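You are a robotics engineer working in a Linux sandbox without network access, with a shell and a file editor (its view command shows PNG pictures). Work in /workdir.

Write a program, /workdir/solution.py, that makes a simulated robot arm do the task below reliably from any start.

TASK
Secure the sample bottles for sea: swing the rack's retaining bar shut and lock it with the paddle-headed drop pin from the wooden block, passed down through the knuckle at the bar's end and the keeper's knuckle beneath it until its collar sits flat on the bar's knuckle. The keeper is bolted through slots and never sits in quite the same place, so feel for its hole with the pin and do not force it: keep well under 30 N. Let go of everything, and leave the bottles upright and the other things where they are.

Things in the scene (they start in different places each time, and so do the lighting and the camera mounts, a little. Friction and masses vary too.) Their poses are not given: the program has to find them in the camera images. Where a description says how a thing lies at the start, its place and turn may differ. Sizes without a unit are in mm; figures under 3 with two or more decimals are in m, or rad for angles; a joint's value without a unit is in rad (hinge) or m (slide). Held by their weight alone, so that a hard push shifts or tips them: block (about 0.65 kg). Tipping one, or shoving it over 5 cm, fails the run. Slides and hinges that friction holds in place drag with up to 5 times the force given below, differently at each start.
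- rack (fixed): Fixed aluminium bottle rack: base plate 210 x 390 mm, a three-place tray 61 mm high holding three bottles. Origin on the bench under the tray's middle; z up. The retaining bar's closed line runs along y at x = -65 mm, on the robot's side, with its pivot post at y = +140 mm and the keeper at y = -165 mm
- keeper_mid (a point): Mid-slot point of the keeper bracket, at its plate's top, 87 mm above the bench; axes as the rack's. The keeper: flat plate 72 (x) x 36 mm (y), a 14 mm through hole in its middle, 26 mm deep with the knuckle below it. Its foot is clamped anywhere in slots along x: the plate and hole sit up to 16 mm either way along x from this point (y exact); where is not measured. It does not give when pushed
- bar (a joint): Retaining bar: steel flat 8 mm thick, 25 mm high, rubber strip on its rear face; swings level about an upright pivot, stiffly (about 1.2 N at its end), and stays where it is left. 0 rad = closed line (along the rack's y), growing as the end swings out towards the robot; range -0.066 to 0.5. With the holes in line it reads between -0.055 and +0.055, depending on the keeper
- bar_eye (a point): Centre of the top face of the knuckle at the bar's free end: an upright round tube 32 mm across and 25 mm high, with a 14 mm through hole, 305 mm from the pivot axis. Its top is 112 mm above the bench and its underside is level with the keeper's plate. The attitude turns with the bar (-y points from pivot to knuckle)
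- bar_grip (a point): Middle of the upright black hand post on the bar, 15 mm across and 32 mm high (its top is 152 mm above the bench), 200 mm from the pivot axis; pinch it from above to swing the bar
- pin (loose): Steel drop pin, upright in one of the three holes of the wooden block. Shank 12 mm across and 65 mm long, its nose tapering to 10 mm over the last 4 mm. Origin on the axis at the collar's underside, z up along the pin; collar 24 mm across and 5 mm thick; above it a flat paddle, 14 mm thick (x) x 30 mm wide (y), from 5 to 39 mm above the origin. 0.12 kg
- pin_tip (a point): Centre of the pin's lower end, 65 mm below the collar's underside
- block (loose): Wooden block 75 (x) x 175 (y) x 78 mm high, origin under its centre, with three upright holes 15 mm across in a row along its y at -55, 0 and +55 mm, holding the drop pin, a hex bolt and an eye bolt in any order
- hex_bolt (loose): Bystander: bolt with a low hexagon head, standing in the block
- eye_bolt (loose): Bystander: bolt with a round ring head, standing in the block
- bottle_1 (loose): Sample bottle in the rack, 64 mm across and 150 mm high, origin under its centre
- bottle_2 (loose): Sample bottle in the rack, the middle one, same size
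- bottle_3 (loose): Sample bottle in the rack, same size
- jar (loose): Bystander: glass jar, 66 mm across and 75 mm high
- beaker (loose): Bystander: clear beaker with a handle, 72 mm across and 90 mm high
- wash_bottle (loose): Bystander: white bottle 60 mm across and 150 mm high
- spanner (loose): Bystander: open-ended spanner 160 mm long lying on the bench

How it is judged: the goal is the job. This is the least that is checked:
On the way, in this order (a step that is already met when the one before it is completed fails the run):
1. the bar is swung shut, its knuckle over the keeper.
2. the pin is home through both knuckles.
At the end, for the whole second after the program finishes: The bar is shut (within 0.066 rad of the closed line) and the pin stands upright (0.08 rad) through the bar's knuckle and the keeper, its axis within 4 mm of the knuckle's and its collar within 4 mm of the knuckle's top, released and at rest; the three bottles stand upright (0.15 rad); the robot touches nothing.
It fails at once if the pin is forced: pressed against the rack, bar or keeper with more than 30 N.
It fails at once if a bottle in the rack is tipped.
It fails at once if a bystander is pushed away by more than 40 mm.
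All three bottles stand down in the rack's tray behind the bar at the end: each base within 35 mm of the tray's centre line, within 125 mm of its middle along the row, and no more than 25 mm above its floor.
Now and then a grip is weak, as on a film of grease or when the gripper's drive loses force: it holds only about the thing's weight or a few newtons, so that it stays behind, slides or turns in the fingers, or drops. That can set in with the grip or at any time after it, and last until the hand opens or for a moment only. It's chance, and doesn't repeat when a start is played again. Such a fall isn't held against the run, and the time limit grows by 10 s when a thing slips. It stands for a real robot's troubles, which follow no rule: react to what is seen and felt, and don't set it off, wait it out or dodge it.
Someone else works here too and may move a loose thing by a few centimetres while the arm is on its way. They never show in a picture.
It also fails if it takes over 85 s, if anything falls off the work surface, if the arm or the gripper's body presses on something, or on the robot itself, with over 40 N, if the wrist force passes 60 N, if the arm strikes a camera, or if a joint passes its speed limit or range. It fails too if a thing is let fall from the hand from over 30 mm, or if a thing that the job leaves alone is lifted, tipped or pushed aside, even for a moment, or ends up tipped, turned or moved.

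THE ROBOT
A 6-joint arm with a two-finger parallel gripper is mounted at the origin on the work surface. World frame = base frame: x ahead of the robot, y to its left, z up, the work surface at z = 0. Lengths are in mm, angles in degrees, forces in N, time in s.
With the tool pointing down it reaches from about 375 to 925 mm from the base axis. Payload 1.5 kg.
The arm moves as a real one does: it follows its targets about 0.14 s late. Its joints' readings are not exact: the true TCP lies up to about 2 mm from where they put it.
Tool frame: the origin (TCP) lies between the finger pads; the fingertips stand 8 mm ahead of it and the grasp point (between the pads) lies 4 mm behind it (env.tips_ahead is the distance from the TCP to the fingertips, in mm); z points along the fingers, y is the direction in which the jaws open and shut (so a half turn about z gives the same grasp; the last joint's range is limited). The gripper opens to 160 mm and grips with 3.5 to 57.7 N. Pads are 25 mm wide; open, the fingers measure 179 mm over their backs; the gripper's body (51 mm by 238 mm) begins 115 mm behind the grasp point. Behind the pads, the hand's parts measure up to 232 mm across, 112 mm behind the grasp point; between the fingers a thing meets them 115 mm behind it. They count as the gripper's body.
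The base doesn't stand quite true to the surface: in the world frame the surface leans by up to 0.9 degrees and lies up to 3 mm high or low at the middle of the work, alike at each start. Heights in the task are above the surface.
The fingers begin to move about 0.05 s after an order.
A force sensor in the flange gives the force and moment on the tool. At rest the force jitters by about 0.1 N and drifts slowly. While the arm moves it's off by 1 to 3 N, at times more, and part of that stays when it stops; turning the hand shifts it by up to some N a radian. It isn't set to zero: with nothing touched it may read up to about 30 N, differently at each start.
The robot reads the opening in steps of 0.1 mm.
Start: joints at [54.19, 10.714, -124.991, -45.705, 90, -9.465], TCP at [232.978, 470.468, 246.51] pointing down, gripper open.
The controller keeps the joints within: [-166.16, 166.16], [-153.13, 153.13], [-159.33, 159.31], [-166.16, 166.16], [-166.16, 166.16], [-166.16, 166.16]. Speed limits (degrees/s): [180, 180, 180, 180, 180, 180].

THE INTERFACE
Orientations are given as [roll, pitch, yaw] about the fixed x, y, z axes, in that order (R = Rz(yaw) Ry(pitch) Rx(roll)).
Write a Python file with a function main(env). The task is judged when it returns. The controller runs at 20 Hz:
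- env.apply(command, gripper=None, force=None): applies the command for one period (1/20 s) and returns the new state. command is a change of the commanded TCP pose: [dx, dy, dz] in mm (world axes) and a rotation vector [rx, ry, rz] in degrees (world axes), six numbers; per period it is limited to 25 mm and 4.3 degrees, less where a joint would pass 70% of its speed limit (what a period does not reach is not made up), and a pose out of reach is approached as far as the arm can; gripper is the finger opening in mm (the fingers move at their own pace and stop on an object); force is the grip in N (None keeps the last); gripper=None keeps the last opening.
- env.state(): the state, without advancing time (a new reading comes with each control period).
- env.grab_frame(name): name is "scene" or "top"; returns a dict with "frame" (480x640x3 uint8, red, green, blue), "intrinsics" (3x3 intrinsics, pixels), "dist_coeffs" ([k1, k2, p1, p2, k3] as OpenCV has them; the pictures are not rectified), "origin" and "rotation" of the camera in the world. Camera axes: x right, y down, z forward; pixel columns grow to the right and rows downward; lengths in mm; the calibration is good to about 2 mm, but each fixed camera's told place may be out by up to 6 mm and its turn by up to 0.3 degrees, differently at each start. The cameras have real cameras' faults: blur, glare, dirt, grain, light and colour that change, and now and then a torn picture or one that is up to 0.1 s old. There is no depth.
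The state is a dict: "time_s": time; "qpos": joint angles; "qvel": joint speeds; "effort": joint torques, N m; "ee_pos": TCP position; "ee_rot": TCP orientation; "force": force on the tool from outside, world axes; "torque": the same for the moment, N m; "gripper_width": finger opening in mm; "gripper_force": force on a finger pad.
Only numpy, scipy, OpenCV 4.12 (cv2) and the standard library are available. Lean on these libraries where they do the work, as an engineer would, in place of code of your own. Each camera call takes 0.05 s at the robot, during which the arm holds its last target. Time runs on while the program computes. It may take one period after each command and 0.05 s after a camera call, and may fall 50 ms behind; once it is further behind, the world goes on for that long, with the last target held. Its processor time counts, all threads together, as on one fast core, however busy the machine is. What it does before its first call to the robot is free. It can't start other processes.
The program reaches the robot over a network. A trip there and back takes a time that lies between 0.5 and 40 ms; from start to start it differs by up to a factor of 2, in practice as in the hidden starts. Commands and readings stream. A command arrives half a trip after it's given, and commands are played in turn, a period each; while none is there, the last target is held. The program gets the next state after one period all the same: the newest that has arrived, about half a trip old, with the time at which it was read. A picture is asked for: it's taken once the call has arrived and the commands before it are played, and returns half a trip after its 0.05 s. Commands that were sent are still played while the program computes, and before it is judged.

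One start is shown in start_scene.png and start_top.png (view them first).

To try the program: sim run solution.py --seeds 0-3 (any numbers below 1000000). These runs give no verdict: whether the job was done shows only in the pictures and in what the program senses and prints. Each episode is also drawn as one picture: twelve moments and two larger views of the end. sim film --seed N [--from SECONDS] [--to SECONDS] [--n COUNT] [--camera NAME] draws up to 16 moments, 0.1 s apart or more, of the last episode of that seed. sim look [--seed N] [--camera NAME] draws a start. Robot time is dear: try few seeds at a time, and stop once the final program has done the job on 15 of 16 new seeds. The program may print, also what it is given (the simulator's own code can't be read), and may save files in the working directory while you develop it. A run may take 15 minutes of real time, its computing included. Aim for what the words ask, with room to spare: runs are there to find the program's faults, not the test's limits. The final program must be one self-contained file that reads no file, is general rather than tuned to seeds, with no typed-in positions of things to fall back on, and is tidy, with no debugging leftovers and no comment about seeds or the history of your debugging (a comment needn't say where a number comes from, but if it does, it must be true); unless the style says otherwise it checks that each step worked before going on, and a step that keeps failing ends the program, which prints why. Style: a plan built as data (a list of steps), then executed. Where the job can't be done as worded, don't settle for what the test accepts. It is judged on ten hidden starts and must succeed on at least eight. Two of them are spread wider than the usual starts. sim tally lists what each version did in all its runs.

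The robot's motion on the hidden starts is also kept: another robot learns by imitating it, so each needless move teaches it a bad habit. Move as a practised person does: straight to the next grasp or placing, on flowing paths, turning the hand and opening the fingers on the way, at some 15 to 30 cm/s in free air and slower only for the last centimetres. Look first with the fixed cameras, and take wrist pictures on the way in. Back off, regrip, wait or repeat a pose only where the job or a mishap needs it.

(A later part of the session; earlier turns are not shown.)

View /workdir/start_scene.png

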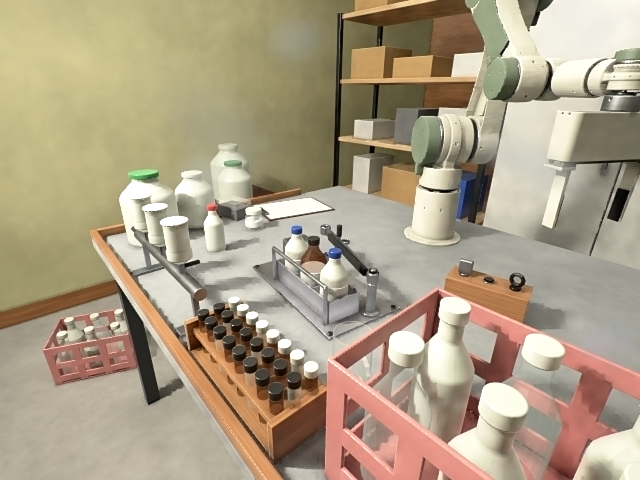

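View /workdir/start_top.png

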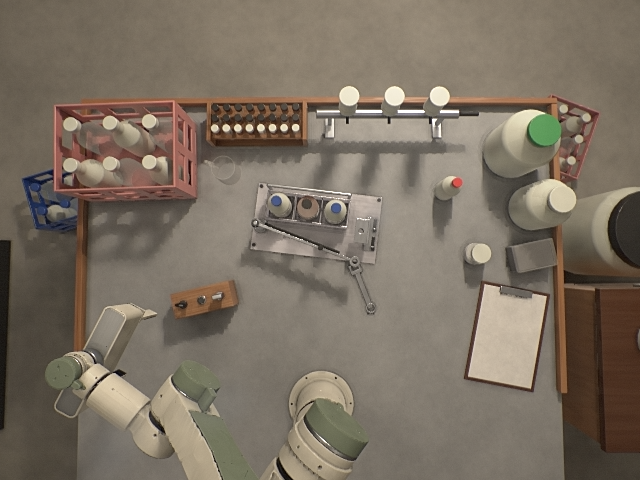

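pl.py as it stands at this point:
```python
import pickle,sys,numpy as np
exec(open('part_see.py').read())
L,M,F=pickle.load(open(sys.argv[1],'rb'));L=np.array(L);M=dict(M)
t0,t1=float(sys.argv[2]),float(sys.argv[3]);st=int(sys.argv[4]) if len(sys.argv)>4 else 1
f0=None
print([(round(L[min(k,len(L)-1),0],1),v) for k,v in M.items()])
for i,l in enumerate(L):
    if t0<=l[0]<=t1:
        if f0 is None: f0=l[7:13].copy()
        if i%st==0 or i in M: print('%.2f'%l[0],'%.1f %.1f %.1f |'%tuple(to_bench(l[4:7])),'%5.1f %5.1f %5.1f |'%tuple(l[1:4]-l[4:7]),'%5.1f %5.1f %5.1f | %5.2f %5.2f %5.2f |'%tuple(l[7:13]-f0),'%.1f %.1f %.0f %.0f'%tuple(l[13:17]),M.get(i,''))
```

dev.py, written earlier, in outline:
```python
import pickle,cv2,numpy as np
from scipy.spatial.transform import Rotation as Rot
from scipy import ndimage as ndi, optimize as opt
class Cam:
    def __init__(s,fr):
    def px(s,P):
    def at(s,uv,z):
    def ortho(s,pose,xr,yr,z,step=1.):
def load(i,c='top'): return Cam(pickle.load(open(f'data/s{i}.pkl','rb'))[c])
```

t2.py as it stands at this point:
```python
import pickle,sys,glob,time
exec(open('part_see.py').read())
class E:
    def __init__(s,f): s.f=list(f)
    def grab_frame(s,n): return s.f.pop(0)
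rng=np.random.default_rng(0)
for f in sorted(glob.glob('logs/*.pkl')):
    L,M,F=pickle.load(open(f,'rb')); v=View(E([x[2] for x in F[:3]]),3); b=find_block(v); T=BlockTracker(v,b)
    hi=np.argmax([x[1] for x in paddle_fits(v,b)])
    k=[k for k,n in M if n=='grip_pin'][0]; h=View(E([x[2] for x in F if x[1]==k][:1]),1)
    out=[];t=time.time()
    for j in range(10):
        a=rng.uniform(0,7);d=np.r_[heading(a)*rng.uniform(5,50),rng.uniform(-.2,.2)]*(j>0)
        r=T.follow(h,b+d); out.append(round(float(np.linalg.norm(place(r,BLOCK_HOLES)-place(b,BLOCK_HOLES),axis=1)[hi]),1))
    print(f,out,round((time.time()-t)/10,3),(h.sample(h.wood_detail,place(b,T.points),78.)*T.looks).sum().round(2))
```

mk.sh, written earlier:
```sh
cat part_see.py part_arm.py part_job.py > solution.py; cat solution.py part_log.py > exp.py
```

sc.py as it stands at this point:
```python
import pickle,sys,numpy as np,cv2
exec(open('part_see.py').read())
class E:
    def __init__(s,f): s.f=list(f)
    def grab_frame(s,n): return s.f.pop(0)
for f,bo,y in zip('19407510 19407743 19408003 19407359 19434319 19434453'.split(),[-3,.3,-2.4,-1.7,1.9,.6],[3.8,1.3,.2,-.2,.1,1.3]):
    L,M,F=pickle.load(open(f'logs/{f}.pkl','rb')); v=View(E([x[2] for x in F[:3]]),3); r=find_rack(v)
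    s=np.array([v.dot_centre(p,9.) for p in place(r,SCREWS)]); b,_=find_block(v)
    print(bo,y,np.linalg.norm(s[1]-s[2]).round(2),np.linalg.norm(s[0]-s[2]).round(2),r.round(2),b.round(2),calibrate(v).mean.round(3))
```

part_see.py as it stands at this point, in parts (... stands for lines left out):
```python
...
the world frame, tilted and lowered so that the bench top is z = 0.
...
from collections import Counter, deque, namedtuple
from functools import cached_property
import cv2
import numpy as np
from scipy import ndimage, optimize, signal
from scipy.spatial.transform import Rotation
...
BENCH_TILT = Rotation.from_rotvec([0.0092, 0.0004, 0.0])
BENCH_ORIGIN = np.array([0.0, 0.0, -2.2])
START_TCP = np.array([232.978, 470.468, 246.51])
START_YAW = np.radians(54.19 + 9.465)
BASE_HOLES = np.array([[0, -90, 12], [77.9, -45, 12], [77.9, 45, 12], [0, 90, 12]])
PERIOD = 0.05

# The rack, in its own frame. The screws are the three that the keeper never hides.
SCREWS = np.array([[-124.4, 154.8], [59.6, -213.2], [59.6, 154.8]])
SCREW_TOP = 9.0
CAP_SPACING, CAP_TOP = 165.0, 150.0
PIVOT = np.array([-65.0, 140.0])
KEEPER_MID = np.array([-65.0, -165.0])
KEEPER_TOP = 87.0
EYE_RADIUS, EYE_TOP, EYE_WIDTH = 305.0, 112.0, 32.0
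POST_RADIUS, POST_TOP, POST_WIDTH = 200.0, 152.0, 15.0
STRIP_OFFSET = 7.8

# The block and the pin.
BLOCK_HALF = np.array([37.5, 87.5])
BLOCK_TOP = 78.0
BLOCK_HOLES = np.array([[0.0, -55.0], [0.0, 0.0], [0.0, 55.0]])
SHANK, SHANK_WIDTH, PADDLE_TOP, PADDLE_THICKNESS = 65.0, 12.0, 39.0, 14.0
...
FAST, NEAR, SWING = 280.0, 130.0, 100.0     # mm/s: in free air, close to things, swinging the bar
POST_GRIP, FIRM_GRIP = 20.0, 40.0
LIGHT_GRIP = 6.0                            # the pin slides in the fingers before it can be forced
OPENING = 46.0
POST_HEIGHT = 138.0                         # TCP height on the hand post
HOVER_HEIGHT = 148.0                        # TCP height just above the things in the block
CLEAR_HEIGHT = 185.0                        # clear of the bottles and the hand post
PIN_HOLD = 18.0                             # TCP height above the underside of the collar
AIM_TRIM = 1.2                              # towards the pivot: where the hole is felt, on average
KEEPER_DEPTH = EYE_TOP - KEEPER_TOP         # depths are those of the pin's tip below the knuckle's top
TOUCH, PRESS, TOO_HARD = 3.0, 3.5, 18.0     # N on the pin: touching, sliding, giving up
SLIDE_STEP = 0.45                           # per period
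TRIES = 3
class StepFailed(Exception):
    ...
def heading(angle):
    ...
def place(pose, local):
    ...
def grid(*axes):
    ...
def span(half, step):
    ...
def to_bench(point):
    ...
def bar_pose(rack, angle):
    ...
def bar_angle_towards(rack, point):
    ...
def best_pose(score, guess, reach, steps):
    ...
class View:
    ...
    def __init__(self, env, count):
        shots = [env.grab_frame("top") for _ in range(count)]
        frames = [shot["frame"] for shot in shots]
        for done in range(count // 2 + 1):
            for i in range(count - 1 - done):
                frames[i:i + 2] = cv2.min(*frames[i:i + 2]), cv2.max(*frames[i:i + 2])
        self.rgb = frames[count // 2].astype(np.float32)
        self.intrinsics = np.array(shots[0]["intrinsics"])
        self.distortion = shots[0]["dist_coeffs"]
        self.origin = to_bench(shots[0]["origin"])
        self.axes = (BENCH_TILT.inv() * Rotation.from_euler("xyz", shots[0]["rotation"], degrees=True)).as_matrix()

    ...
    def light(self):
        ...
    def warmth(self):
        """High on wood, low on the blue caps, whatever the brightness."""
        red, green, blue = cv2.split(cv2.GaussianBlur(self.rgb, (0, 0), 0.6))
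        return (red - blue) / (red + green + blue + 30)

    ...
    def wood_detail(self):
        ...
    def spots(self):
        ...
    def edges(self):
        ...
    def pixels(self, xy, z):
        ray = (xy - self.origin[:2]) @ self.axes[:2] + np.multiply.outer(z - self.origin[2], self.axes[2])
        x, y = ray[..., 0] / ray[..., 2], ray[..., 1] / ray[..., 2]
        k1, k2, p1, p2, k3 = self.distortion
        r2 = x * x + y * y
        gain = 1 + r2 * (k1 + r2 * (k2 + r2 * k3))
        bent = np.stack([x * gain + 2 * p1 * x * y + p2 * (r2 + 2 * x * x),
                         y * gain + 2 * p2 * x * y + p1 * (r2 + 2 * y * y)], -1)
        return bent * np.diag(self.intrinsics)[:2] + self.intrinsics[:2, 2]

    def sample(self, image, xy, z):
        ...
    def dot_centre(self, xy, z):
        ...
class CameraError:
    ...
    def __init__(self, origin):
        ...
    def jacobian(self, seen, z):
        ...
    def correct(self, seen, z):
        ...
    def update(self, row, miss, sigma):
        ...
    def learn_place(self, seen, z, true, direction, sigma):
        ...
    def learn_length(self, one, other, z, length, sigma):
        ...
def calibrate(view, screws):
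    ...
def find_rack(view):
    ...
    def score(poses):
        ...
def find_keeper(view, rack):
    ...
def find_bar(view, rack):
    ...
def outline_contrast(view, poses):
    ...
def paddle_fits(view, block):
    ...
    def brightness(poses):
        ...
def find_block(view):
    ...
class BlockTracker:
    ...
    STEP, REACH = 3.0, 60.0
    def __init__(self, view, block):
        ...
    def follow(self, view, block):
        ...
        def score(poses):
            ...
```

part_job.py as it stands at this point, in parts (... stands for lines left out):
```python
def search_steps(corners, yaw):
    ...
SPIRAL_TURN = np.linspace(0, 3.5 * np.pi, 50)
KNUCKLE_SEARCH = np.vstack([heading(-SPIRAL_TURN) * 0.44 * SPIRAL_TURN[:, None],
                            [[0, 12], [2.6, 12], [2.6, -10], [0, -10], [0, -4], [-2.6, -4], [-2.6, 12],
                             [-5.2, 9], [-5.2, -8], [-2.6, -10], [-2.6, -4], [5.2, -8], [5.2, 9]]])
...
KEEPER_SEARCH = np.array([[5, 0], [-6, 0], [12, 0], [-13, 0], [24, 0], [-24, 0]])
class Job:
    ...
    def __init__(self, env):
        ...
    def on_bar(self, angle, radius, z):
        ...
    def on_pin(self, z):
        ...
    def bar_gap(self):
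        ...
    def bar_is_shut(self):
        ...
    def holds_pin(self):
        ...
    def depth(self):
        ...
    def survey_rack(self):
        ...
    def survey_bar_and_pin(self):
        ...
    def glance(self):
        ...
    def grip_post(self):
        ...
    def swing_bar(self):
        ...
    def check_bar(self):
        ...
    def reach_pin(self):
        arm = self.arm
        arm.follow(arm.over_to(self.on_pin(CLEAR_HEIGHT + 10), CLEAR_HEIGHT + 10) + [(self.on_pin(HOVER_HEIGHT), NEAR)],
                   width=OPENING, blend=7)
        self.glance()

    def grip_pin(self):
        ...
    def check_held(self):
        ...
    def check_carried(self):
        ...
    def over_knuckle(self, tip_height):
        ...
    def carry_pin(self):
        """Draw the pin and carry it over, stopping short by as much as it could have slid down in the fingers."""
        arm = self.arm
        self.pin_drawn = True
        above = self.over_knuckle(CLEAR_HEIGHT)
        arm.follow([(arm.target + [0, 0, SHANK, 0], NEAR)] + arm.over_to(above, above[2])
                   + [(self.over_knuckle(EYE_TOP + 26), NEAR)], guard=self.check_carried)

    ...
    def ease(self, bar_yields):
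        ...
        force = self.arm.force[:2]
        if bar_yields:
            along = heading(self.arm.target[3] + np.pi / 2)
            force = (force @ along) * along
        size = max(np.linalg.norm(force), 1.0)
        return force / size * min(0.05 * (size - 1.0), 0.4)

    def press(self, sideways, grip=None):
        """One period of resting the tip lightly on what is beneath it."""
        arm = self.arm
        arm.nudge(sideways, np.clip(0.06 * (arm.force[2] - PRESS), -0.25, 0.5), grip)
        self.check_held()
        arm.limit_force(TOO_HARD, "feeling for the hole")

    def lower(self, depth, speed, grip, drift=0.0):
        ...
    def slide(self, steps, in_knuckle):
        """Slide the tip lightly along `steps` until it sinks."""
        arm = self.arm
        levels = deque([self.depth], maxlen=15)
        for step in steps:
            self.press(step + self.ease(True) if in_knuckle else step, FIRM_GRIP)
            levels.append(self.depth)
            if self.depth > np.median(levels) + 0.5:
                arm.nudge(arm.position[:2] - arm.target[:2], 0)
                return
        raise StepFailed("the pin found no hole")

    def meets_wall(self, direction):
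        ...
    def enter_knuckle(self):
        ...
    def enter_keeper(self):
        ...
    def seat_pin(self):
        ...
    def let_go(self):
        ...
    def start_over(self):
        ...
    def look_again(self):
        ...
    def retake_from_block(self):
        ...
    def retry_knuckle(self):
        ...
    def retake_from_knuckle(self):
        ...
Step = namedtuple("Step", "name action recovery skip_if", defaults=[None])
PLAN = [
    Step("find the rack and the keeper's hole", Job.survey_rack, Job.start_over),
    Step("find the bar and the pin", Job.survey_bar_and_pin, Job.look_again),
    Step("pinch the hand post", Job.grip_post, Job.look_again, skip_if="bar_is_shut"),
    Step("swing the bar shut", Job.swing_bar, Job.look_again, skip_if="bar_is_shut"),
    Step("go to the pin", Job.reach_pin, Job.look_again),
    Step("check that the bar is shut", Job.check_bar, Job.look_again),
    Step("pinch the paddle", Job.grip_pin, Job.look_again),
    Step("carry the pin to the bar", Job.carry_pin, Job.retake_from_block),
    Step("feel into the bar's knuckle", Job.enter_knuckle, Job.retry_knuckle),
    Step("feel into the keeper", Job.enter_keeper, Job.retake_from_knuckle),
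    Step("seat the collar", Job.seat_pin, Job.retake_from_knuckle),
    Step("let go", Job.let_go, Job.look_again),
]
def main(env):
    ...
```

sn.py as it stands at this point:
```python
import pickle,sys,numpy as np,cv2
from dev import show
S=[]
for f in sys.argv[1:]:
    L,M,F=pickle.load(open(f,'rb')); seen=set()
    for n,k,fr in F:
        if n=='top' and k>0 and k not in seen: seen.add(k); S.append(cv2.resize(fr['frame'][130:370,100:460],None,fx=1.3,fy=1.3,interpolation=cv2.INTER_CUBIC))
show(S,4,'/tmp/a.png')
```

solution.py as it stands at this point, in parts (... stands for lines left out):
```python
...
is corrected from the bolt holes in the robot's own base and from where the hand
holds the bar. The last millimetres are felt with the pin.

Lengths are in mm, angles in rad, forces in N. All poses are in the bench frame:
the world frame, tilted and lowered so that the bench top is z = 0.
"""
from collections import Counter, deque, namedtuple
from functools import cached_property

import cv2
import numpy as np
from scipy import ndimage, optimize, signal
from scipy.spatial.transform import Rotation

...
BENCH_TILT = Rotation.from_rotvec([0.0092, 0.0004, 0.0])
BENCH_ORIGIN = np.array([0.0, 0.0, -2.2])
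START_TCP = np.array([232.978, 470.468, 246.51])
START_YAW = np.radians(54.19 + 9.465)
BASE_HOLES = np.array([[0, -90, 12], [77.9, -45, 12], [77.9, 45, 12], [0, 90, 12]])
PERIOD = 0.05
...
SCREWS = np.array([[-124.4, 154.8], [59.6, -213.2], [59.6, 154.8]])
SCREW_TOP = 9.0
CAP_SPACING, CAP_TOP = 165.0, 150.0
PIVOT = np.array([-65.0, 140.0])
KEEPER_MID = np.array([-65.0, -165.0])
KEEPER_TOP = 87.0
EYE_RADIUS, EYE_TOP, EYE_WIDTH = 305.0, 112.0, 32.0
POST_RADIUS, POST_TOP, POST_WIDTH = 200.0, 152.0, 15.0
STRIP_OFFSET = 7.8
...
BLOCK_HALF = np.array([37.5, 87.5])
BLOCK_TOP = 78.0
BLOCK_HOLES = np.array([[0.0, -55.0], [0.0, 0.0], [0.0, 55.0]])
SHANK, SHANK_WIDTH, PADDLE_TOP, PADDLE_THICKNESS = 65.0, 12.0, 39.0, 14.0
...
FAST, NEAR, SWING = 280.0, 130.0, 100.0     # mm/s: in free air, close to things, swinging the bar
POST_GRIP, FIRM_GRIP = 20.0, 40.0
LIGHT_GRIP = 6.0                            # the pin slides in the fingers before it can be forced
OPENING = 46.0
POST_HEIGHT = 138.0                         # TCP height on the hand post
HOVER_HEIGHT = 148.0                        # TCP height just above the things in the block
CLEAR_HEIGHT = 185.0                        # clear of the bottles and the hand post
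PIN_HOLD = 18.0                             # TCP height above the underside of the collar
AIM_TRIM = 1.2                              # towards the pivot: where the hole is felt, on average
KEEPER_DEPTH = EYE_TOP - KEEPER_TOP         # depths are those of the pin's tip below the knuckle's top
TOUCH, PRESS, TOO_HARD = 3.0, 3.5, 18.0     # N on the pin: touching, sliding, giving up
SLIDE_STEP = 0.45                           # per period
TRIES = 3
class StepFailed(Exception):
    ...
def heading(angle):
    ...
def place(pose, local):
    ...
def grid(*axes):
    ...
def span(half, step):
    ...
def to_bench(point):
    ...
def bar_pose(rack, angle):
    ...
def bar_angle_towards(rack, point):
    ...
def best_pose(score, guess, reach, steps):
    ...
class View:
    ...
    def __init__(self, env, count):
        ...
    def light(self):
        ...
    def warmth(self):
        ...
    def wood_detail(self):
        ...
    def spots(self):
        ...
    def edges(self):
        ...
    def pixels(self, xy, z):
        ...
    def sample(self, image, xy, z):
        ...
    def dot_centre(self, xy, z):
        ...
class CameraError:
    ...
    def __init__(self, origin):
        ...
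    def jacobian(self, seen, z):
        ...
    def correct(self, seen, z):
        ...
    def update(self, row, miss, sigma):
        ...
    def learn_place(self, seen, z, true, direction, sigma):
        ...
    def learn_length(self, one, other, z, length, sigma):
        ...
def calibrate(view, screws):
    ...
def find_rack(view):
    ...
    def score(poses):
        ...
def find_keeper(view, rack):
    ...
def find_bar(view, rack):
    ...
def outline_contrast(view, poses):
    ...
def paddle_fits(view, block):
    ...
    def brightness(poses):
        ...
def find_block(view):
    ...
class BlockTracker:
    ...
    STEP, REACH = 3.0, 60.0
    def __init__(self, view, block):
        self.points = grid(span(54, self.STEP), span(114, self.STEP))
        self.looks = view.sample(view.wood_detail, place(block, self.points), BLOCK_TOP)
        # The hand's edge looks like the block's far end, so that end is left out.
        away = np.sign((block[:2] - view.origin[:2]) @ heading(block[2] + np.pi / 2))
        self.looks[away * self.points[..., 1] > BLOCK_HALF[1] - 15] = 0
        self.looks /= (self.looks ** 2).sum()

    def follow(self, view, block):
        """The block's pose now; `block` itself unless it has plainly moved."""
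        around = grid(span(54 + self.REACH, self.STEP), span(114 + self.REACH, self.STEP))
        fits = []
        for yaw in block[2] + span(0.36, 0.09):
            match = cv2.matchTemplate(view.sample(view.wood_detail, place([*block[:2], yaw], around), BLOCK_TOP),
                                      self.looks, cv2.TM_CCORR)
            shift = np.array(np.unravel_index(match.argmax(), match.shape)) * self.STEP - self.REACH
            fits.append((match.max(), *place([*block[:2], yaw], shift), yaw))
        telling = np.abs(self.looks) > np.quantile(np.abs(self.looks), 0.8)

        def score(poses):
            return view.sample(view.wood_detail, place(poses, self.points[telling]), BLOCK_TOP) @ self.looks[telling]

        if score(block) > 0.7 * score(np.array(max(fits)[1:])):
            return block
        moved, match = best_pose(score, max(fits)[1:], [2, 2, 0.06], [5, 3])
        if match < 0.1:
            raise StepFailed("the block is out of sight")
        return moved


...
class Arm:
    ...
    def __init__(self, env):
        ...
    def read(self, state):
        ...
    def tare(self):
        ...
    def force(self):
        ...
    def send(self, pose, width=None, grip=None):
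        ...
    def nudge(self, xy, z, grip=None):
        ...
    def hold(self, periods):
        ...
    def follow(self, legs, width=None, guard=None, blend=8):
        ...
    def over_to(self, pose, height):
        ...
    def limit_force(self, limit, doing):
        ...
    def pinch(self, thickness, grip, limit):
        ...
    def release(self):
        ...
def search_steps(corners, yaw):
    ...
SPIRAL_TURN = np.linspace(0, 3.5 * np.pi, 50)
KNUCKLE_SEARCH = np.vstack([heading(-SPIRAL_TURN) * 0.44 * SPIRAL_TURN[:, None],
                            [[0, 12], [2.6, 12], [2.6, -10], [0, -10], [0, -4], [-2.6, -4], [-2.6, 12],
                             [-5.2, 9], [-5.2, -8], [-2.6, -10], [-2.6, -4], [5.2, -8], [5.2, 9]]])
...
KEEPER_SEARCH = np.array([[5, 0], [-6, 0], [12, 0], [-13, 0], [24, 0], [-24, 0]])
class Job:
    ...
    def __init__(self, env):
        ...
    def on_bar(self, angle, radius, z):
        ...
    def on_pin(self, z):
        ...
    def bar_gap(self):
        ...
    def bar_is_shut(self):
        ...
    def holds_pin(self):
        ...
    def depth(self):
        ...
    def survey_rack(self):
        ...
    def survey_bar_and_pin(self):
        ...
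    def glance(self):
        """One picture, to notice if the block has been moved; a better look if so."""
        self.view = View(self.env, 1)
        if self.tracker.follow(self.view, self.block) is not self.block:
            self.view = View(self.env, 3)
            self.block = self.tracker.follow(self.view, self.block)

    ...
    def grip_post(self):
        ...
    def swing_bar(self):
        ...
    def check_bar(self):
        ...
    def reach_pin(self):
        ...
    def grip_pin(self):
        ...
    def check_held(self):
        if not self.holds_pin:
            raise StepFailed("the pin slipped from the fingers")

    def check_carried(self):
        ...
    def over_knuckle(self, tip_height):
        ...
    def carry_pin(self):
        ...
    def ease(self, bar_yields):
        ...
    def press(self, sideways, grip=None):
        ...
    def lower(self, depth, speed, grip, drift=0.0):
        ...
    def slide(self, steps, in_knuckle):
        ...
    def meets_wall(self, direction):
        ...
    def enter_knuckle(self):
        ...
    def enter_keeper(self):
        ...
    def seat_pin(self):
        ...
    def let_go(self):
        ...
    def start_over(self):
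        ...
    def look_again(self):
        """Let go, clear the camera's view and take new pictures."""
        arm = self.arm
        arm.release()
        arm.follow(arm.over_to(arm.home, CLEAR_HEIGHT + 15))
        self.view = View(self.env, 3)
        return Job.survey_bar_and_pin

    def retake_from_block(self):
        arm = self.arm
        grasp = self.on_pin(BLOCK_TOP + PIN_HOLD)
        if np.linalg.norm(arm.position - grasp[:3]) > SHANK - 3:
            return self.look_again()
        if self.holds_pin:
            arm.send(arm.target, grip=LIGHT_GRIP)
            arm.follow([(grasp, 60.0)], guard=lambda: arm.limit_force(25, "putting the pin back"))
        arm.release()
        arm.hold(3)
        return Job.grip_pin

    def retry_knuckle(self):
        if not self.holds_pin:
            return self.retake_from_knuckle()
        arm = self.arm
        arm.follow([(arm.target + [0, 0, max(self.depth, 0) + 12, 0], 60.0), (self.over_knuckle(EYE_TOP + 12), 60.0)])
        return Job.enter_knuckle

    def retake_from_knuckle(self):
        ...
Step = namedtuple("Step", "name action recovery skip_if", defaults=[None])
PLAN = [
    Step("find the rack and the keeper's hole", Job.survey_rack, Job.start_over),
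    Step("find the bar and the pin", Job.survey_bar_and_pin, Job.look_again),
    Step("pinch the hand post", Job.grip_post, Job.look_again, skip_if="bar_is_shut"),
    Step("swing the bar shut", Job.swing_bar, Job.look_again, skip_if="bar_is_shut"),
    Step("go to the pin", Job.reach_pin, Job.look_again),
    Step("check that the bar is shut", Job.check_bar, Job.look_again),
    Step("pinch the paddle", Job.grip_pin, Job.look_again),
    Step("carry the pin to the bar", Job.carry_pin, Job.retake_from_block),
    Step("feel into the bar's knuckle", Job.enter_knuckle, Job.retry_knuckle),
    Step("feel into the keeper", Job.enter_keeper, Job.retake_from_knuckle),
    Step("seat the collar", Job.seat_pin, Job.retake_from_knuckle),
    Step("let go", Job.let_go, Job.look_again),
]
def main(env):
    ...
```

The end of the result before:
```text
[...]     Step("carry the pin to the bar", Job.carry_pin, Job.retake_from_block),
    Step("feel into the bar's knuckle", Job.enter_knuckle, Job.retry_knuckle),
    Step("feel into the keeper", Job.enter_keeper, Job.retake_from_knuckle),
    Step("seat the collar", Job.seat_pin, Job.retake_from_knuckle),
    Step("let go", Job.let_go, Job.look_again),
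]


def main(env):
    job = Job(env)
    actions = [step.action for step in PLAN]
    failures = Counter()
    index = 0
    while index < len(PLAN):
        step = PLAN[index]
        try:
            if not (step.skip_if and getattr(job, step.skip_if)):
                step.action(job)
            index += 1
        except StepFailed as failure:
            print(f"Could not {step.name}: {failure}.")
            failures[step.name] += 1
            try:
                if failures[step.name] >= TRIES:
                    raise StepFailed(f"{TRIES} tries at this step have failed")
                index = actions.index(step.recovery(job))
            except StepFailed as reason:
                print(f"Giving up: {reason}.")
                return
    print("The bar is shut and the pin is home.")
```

```bash
cd /workdir; python3 - <<'E'
s=open('part_see.py').read()
a=s.index('        frames = [shot["frame"]'); b=s.index("        self.intrinsics")
s=s[:a]+'''        self.rgb = np.median([shot["frame"] for shot in shots], axis=0).astype(np.float32)
'''+s[b:]
s=s.replace("High on wood, low on the blue caps, whatever the brightness.","High on wood, whatever the brightness.")
s=s.replace("POST_RADIUS, POST_TOP, POST_WIDTH = 200.0, 152.0, 15.0","POST_RADIUS, POST_WIDTH = 200.0, 15.0")
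s=s.replace("STRIP_OFFSET = 7.8","STRIP_OFFSET = 7.8                          # of the rubber strip's middle behind the bar's")
s=s.replace("# The rack, in its own frame. The screws are the three that the keeper never hides.","# The rack, in its own frame. The plate's fourth screw, by the keeper, is often hidden and is not used.")
open('part_see.py','w').write(s)
s=open('part_job.py').read()
s=s.replace("stopping short by as much as it could have slid down in the fingers","stopping well short in case it has slid down in the fingers")
s=s.replace('''        arm.follow(arm.over_to(self.on_pin(CLEAR_HEIGHT + 10), CLEAR_HEIGHT + 10) + [(self.on_pin(HOVER_HEIGHT), NEAR)],
                   width=OPENING, blend=7)
''','''        above = self.on_pin(CLEAR_HEIGHT + 10)
        arm.follow(arm.over_to(above, above[2]) + [(self.on_pin(HOVER_HEIGHT), NEAR)], width=OPENING, blend=7)
''')
s=s.replace("def press(self, sideways, grip=None):","def press(self, sideways):").replace("-0.25, 0.5), grip)","-0.25, 0.5), FIRM_GRIP)").replace("if in_knuckle else step, FIRM_GRIP)","if in_knuckle else step)")
open('part_job.py','w').write(s)
import numpy as np,time
f=np.random.randint(0,255,(480,640,3),np.uint8)
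for n in(1,3): t=time.time();np.median([f]*n,axis=0);print(time.time()-t)
E
sh mk.sh; rm logs/*; sim run exp.py --seeds 1000,1001,1036-1039 2>&1| grep -v 'drawn\|printed' | sed 's/peaks.*limit)://'; python3 - <<'E'
import pickle,glob,numpy as np
for f in sorted(glob.glob('/workdir/logs/*.pkl')):
    L,M,F=pickle.load(open(f,'rb'));L=np.array(L);d=np.diff(L[:,0]);k=dict((n,k) for k,n in M)
    print([(round(L[i,0],1),round(d[i],2)) for i in np.where(d>.07)[0]],L[k['carry_pin'],4:6].round(),L[0,0].round(2))
E
```

```text
0.008309602737426758
0.018548965454101562
seed 1000: ran (21.05 s, 0.24 s of it while the program computed)
   {'wrist_N': 9.77, 'joint_speed': 0.24}
    logs/20787948.pkl
      gap -0.6 | knuckle [-0.  -0.2] | keeper [-0.5 -0.1] | seat 65.6 dlen 0.0
    The bar is shut and the pin is home.
seed 1001: ran (20.22 s, 0.26 s of it while the program computed)
   {'wrist_N': 11.54, 'joint_speed': 0.27}
    logs/20787101.pkl
      gap -0.4 (slide d-0.0 0.8s) | knuckle [-0.8  2.9] | keeper [-0.2  2.5] | seat 64.8 dlen -0.6
    The bar is shut and the pin is home.
seed 1036: ran (13.15 s, 0.25 s of it while the program computed)
   {'wrist_N': 31.88, 'joint_speed': 0.26}
    logs/20787696.pkl
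    Could not carry the pin to the bar: the grip went weak.
    Could not carry the pin to the bar: the grip went weak.
    Giving up: met too much resistance while putting the pin back.
seed 1037: ran (25.42 s, 0.92 s of it while the program computed)
   {'wrist_N': 7.34, 'joint_speed': 0.45}
    logs/20787319.pkl
      BLOCK MOVED in reach_pin [ 2.160e+00 -5.596e+01 -3.000e-02]
    Could not pinch the paddle: the paddle is not between the fingers.
      BLOCK MOVED in reach_pin [ 3.160e+00 -5.716e+01 -3.000e-02]
    Could not pinch the paddle: the paddle is not between the fingers.
      BLOCK MOVED in reach_pin [ 3.160e+00 -5.716e+01 -3.000e-02]
    Could not pinch the paddle: the paddle is not between the fingers.
    Giving up: 3 tries at this step have failed.
seed 1038: ran (20.82 s, 0.23 s of it while the program computed)
   {'wrist_N': 10.6, 'joint_speed': 0.22}
    logs/20816698.pkl
      gap -0.1 | knuckle [0.  0.1] (slide d25.9 0.7s) | keeper [-3.7  0.1] | seat 65.4 dlen 0.0
    The bar is shut and the pin is home.
seed 1039: ran (19.77 s, 0.24 s of it while the program computed)
   {'wrist_N': 11.26, 'joint_speed': 0.32}
    logs/20817669.pkl
      gap 0.1 | knuckle [-0.  -0.2] | keeper [-0.2 -0.3] | seat 65.5 dlen 0.0
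    The bar is shut and the pin is home.
6 run
[(np.float64(4.8), np.float64(0.12)), (np.float64(7.4), np.float64(0.12))] [413. 221.] 0.5
Traceback (most recent call last):
  File "<stdin>", line 4, in <module>
KeyError: 'carry_pin'
```

```bash
cd /workdir; python3 pl.py logs/20787696.pkl 8.6 14 1 | cut -c1-250; cat > t10.py <<'E'
import pickle,sys,glob,time
from dev import show
exec(open('solution.py').read())
class E:
    def __init__(s,f): s.f=list(f)
    def grab_frame(s,n): return s.f.pop(0)
L,M,F=pickle.load(open('logs/20787319.pkl','rb')); v=View(E([x[2] for x in F[:3]]),3); b=find_block(v);print(b,[x[1] for x in paddle_fits(v,b)])
k=[k for k,n in M if n=='grip_pin'][0]; h=View(E([x[2] for x in F if x[1]==k][:1]),1)
g=place(b,grid(span(110,.7),span(180,.7)))
show([np.dstack([w.sample(w.rgb[...,i],g,78.) for i in range(3)])*1.5 for w in(v,h)]+[np.dstack([w.sample(w.wood_detail,g,78.)*4000+128]*3) for w in (v,h)],2,'/tmp/a.png')
E
python3 t10.py
```

View /tmp/a.png

```text
[(np.float64(0.5), 'grip_post'), (np.float64(4.2), 'swing_bar'), (np.float64(5.6), 'reach_pin'), (np.float64(7.9), 'grip_pin'), (np.float64(9.0), 'carry_pin'), (np.float64(10.0), 'grip_pin'), (np.float64(10.6), 'carry_pin')]
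8.61 488.1 150.8 98.0 |   0.5   0.3  -2.0 |   0.0   0.0   0.0 |  0.00  0.00  0.00 | 46.0 0.0 46 20 
8.66 488.0 150.8 96.3 |   0.6   0.3  -0.3 |   0.3   0.6   0.1 | -0.00  0.01 -0.00 | 46.0 0.0 0 40 
8.71 488.3 150.9 95.8 |   0.3   0.2   0.2 |  -0.2   0.6   0.4 | -0.01  0.01  0.01 | 43.7 0.0 0 40 
8.76 488.7 151.1 96.1 |  -0.1   0.1  -0.1 |   0.0   0.5   0.6 | -0.00 -0.00  0.00 | 36.4 0.0 0 40 
8.81 489.1 151.2 96.5 |  -0.5  -0.1  -0.5 |   0.1   0.1   0.9 | -0.00 -0.01  0.00 | 27.2 0.0 0 40 
8.86 489.1 151.3 96.4 |  -0.5  -0.1  -0.4 |  -0.1   0.2   0.8 |  0.04  0.02  0.00 | 17.4 0.1 0 40 
8.91 488.8 151.2 96.3 |  -0.3  -0.1  -0.3 |   0.4  -0.1   0.1 | -0.06 -0.00  0.01 | 13.8 39.9 0 40 
8.96 488.9 151.2 96.3 |  -0.3  -0.1  -0.3 |   0.0   0.4   0.5 |  0.03  0.01  0.01 | 13.8 39.9 0 40 
9.01 488.8 151.2 96.3 |  -0.3  -0.1  -0.2 |   0.3   0.4  -0.0 | -0.03 -0.05  0.01 | 13.8 39.9 0 40 carry_pin
9.06 488.8 151.3 96.3 |  -0.2  -0.2   0.6 |   0.0   0.5   1.1 |  0.03  0.08 -0.00 | 13.8 39.9 0 40 
9.11 488.8 151.3 96.3 |  -0.2  -0.2   2.4 |   0.3   0.6   0.3 |  0.02  0.03 -0.00 | 13.9 10.0 0 40 
9.16 488.6 151.2 96.4 |  -0.0  -0.1   2.4 |   0.4   0.8  -0.9 |  0.01 -0.03  0.01 | 14.0 6.0 0 6 
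9.21 488.1 151.1 96.9 |   0.5   0.0   1.8 |   0.0   0.6  -2.0 | -0.03  0.05  0.01 | 14.0 6.0 0 6 
9.26 488.4 151.3 98.0 |   0.2  -0.2   0.5 |   0.3   0.6  -1.0 |  0.03  0.01 -0.00 | 14.0 6.0 0 6 
9.31 488.7 151.3 98.8 |  -0.2  -0.1  -0.8 |   0.4   0.1  -0.7 |  0.03  0.03 -0.00 | 14.0 6.0 0 6 
9.36 488.6 151.2 98.8 |  -0.0  -0.1  -1.4 |   0.2   0.1  -1.6 | -0.01  0.02  0.00 | 14.0 6.0 0 6 
9.41 488.4 151.2 98.6 |   0.1  -0.1  -1.8 |   0.1   0.4  -1.4 |  0.02  0.03 -0.00 | 14.0 6.0 0 6 
9.46 488.5 151.2 98.3 |   0.1  -0.1  -2.0 |   0.3   0.3  -0.8 | -0.01 -0.00  0.01 | 14.0 6.0 0 6 
9.51 488.4 151.2 97.7 |   0.2  -0.1  -1.6 |   0.2   0.5  -1.0 |  0.01  0.01  0.02 | 14.0 6.0 0 6 
9.56 488.3 151.1 97.0 |   0.3  -0.0  -1.0 |   0.3   0.4  -1.4 | -0.01  0.01 -0.00 | 14.0 6.0 0 6 
9.61 488.4 151.2 96.5 |   0.2  -0.0  -0.5 |  -0.0   0.6  -0.8 | -0.00 -0.02  0.00 | 14.0 6.0 46 6 
9.66 488.6 151.2 96.3 |   0.0  -0.1  -0.3 |   0.0   0.3   0.1 | -0.03 -0.00  0.01 | 16.2 0.0 46 6 
9.71 488.8 151.2 96.3 |  -0.2  -0.1  -0.3 |   0.3   0.5   0.2 | -0.01 -0.05  0.00 | 23.5 0.0 46 6 
9.76 488.7 151.2 96.2 |  -0.2  -0.1  -0.2 |   0.1   0.4   0.2 | -0.02 -0.01  0.00 | 32.7 0.0 46 6 
9.81 488.7 151.2 96.2 |  -0.2  -0.1  -0.2 |   0.3   0.6   0.1 | -0.02  0.00  0.01 | 41.0 0.0 46 6 
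9.86 488.8 151.2 96.2 |  -0.2  -0.1  -0.2 |   0.1   0.4   0.2 | -0.02 -0.01  0.01 | 44.3 0.0 46 6 
9.91 488.7 151.2 96.2 |  -0.2  -0.1  -0.2 |   0.1   0.6   0.2 | -0.02 -0.00  0.00 | 45.4 0.0 46 6 
9.96 488.7 151.2 96.2 |  -0.2  -0.1  -0.2 |   0.1   0.7   0.2 | -0.02 -0.01  0.00 | 45.8 0.0 46 6 grip_pin
10.01 488.7 151.2 96.2 |  -0.2  -0.1  -0.2 |   0.1   0.6   0.3 | -0.02 -0.01  0.00 | 45.9 0.0 46 6 
10.06 488.7 151.2 96.1 |  -0.1  -0.1  -0.1 |   0.2   0.4   0.2 | -0.01  0.01  0.00 | 46.0 0.0 46 6 
10.11 488.7 151.2 96.1 |  -0.1  -0.1  -0.1 |  -0.0   0.5   0.3 | -0.02  0.00  0.01 | 46.0 0.0 46 6 
10.16 488.7 151.2 96.1 |  -0.1  -0.1  -0.1 |  -0.0   0.5   0.3 | -0.02 -0.01  0.01 | 46.0 0.0 46 6 
10.21 488.7 151.2 96.1 |  -0.1  -0.1  -0.1 |   0.2   0.4   0.3 | -0.01  0.00  0.00 | 46.0 0.0 46 6 
10.26 488.7 151.2 96.1 |  -0.1  -0.1  -0.1 |   0.1   0.4   0.3 | -0.02 -0.01  0.00 | 46.0 0.0 0 40 
10.31 488.7 151.2 96.1 |  -0.1  -0.1  -0.1 |   0.1   0.4   0.3 | -0.01 -0.00  0.01 | 43.7 0.0 0 40 
10.36 488.7 151.2 96.1 |  -0.1  -0.1  -0.1 |  -0.1   0.5   0.3 | -0.01  0.00  0.01 | 36.4 0.0 0 40 
10.41 488.7 151.2 96.1 |  -0.1  -0.1  -0.1 |   0.2   0.3   0.3 | -0.01  0.00  0.00 | 27.2 0.0 0 40 
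10.46 488.7 151.2 96.1 |  -0.1  -0.1  -0.1 |  -0.0   0.4   0.1 | -0.01 -0.01  0.00 | 17.4 0.0 0 40 
10.51 488.7 151.2 96.1 |  -0.1  -0.1  -0.1 |   0.1   0.6   0.4 |  0.01 -0.01  0.01 | 13.8 40.0 0 40 
10.56 488.7 151.2 96.1 |  -0.1  -0.1  -0.1 |   0.3   0.4   0.3 |  0.02 -0.05  0.01 | 13.8 40.0 0 40 
10.61 488.6 151.2 96.1 |  -0.1  -0.1   0.1 |   0.3   0.4   0.0 |  0.02 -0.05  0.01 | 13.8 40.0 0 40 carry_pin
10.66 488.6 151.2 96.1 |  -0.1  -0.1   0.9 |   0.3   0.5   0.2 |  0.02 -0.05  0.01 | 13.8 40.0 0 40 
10.71 488.6 151.2 96.1 |  -0.1  -0.1   2.7 |   0.2   0.4   0.2 |  0.01 -0.04  0.01 | 13.8 40.0 0 40 
10.76 488.5 151.2 96.1 |   0.1  -0.1   6.0 |   0.6   0.6  -0.3 |  0.02 -0.08  0.01 | 13.8 40.0 0 40 
10.81 487.6 150.9 96.3 |   1.0   0.1  10.4 |  -0.1   0.4  -1.5 | -0.03 -0.01  0.00 | 13.8 40.0 0 40 
10.86 486.7 151.1 97.8 |   1.9  -0.1  14.6 |   0.1   0.2  -2.2 |  0.15 -0.14  0.01 | 13.8 40.0 0 40 
10.91 486.5 151.2 101.1 |   2.1  -0.3  17.6 |   0.4   0.9  -2.9 |  0.23 -0.22  0.01 | 13.8 40.0 0 40 
10.96 486.6 151.1 106.0 |   2.0  -0.2  19.2 |  -0.2  -0.0  -1.8 |  0.13 -0.13 -0.00 | 13.8 40.0 0 40 
11.01 486.9 151.0 111.9 |   1.7  -0.1  19.9 |  -0.3  -0.7  -1.6 | -0.02 -0.02  0.01 | 13.8 40.0 0 40 
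11.06 487.1 151.1 118.2 |   1.5  -0.2  20.0 |   0.6   0.3  -0.9 |  0.00 -0.02  0.01 | 13.9 16.9 0 40 
11.11 487.2 151.2 124.9 |   1.3  -0.3  13.4 |   0.5  -0.3  -1.7 |  0.04 -0.03  0.00 | 14.0 6.0 0 6 
11.16 487.7 151.3 131.6 |   0.9  -0.3   6.6 |  -0.6  -0.2  -0.9 | -0.04  0.07  0.02 | 14.0 6.0 0 6 
11.21 489.0 151.9 137.1 |  -0.5  -0.8   0.7 |  -1.9   1.7   1.7 |  0.04  0.43  0.00 | 14.0 6.0 0 6 
11.26 489.3 151.7 139.1 |  -0.7  -0.6  -2.2 |  -0.3   0.3  -0.1 |  0.03  0.00  0.00 | 14.0 6.0 0 6 
11.31 489.0 151.5 139.0 |  -0.4  -0.3  -3.5 |   0.3   0.2   0.3 | -0.03 -0.03  0.01 | 14.0 6.0 0 6 
11.36 488.4 151.5 138.0 |   0.2  -0.3  -4.7 |   0.0   0.4   0.5 | -0.01  0.04  0.00 | 13.9 6.0 0 6 
11.41 488.2 151.4 136.7 |   0.3  -0.3  -6.0 |   0.5   0.3   0.3 |  0.01  0.01  0.01 | 7.0 0.0 0 6 
11.46 488.7 151.3 135.2 |  -0.2  -0.2  -7.4 |   0.6   0.5   0.5 | -0.01 -0.01  0.01 | 2.4 0.0 0 6 
11.51 489.2 151.3 133.2 |  -0.7  -0.1  -8.4 |  -0.1   0.2   1.0 | -0.01 -0.04  0.01 | 0.9 0.0 0 6 
11.56 489.2 151.2 130.4 |  -0.6  -0.0  -8.6 |   0.4   0.4   1.1 | -0.02 -0.02  0.01 | 0.5 0.0 0 6 
11.61 488.8 151.1 127.2 |  -0.2   0.1  -8.4 |   0.5  -0.2   0.9 | -0.01 -0.02 -0.00 | 0.5 0.0 0 6 
11.66 488.9 151.2 124.3 |  -0.3   0.0  -8.6 | -11.1  -1.8  25.8 | -0.26  2.48  0.03 | 0.5 17.5 0 6 
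11.71 492.2 151.3 124.5 |  -3.3  -0.1  -0.2 |  -6.3  -1.8  23.6 | -0.48  1.51  0.04 | 0.5 10.5 0 6 
[3.56e+02 2.28e+02 4.00e-02] [np.float32(0.39109042), np.float32(0.86061645), np.float32(0.19172263)]
```

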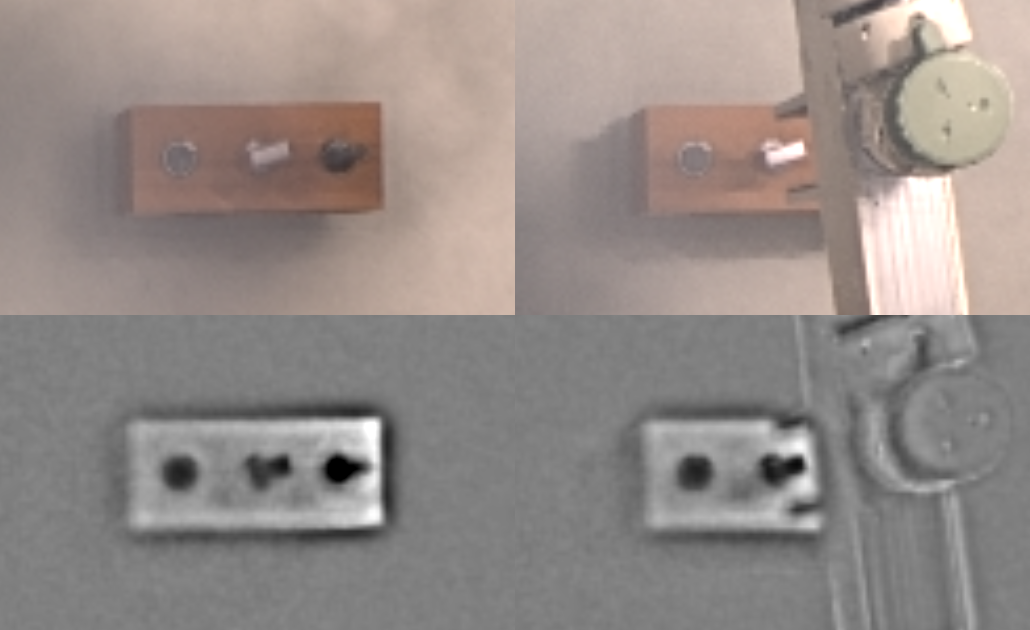

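```bash
cd /workdir; python3 - <<'E'
s=open('part_see.py').read()
a=s.index("        self.looks = view.sample"); b=s.index("        self.looks /= ")
s=s[:a]+'''        looks = view.sample(view.wood_detail, place(block, self.points), BLOCK_TOP)
        # The hand hides the end far from the camera, and its edge looks like that end: the near end counts most.
        away = np.sign((block[:2] - view.origin[:2]) @ heading(block[2] + np.pi / 2)) * self.points[..., 1]
        weight = np.interp(away, [-60, 70], [1, 0]) ** 2
        self.looks = (weight * np.tanh(looks / looks.std())).astype(np.float32)
'''+s[b:].replace("self.looks /= (self.looks ** 2).sum()","self.looks /= (self.looks * looks).sum()",1)
s=s.replace("np.quantile(np.abs(self.looks), 0.8)","np.quantile(np.abs(self.looks), 0.75)")
open('part_see.py','w').write(s)
s=open('part_job.py').read()
s=s.replace('''        """One picture, to notice if the block has been moved; a better look if so."""
        self.view = View(self.env, 1)
        if self.tracker.follow(self.view, self.block) is not self.block:
            self.view = View(self.env, 3)
            self.block = self.tracker.follow(self.view, self.block)
''','''        """One picture, to notice if the block has been moved. If so, look well: has the paddle left its place?"""
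        self.view = View(self.env, 1)
        if self.tracker.follow(self.view, self.block) is self.block:
            return
        self.view = View(self.env, 3)
        moved = self.tracker.follow(self.view, self.block)
        here, there = (paddle_fits(self.view, block)[self.pin_hole][1] for block in (self.block, moved))
        if here < max(there, 0.7):
            self.block = moved
''')
s=s.replace('''        if not self.holds_pin:
            raise StepFailed("the pin slipped from the fingers")
''','''        """If the pin is gone, open and stop going down at once, so as not to press on its top."""
        arm = self.arm
        if not self.holds_pin:
            rise = np.clip(arm.position[2] + 2 - arm.target[2], 0, 20)
            arm.send(arm.target + [0, 0, rise, 0], OPENING, POST_GRIP)
            raise StepFailed("the pin slipped from the fingers")
''')
a=s.index("        if self.holds_pin:\n            arm.send(arm.target, grip=LIGHT"); b=s.index("        return Job.grip_pin")
s=s[:a]+'''        with suppress(StepFailed):
            self.put_back(grasp[2])
        arm.release()
        arm.hold(3)
'''+s[b:]
s=s.replace('''    def retake_from_block(self):
        arm = self.arm
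''','''    def put_back(self, height):
        """Lower the pin into the block until it lands or slips. A grip that has come back is made light."""
        arm = self.arm
        while arm.width < PADDLE_THICKNESS + 3 and arm.target[2] > height:
            self.check_held()
            arm.nudge([0, 0], -30 * PERIOD, LIGHT_GRIP if arm.pad_force > FIRM_GRIP / 2 else None)
            arm.limit_force(9, "putting the pin back")

    def retake_from_block(self):
        """While the tip is still in the block, the pin can be gripped anew there."""
        arm = self.arm
''')
s=s.replace("while arm.width < PADDLE_THICKNESS + 3 and arm.target[2] > height:","while arm.target[2] > height:")
open('part_job.py','w').write(s)
s=open('part_see.py').read()
s=s.replace("from functools","from contextlib import suppress\nfrom functools")
open('part_see.py','w').write(s)
E
sh mk.sh; cat > t2.py <<'E'
import pickle,sys,glob,time
exec(open('solution.py').read())
class E:
    def __init__(s,f): s.f=list(f)
    def grab_frame(s,n): return s.f.pop(0)
rng=np.random.default_rng(0)
for f in sorted(glob.glob('logs/*.pkl')):
    L,M,F=pickle.load(open(f,'rb')); v=View(E([x[2] for x in F[:3]]),3); b=find_block(v); T=BlockTracker(v,b)
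    hi=np.argmax([x[1] for x in paddle_fits(v,b)])
    k=[k for k,n in M if n=='grip_pin'][0]; h=View(E([x[2] for x in F if x[1]==k][:1]),1)
    out=[];t=time.time()
    for j in range(12):
        a=rng.uniform(0,7);d=np.r_[heading(a)*rng.uniform(5,50),rng.uniform(-.2,.2)]*(j>0)
        try: r=T.follow(h,b+d); out.append(round(float(np.linalg.norm(place(r,BLOCK_HOLES)-place(b,BLOCK_HOLES),axis=1)[hi]),1))
        except StepFailed: out.append(None)
    sc=lambda p:(h.sample(h.wood_detail,place(p,T.points),78.)*T.looks).sum().round(2)
    print(f,out,sc(b),[sc(np.r_[place(b,[0,y]),b[2]]) for y in(-55,-30,30)],round(paddle_fits(h,b)[hi][1],2))
E
python3 t2.py | sed 's/np.float32//g'
```

```text
logs/20787101.pkl [0.0, 1.3, 1.3, 1.3, 1.1, 1.1, 1.3, 2.0, 1.2, 2.1, 1.0, 1.7] 0.59 [(0.19), (0.17), (0.03)] 1.09
logs/20787319.pkl [0.0, 1.7, 1.8, 1.7, 1.6, 1.4, 1.5, 1.5, 1.5, 1.6, 1.8, 1.7] 0.99 [(0.24), (0.27), (0.4)] 1.0
logs/20787696.pkl [0.0, 0.9, 0.5, 1.2, 0.7, 0.3, 0.9, 0.7, 0.8, 0.5, 0.2, 0.6] 0.58 [(0.17), (0.11), (0.01)] 0.88
logs/20787948.pkl [0.0, 0.4, 1.1, 2.4, 2.1, 0.8, 23.1, 0.8, 2.4, 0.9, 0.3, 2.2] 0.82 [(0.18), (0.07), (0.27)] 0.55
logs/20816698.pkl [0.0, 0.1, 0.9, 0.4, 0.1, 0.6, 0.9, 0.7, 0.2, 0.4, 0.8, 0.8] 0.68 [(0.22), (0.2), (0.06)] 0.9
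logs/20817669.pkl [0.0, 0.6, 0.5, 0.3, 0.1, 5.5, 0.5, 0.4, 0.2, 0.3, 0.6, 7.9] 0.66 [(0.22), (0.19), (0.12)] 0.61
```

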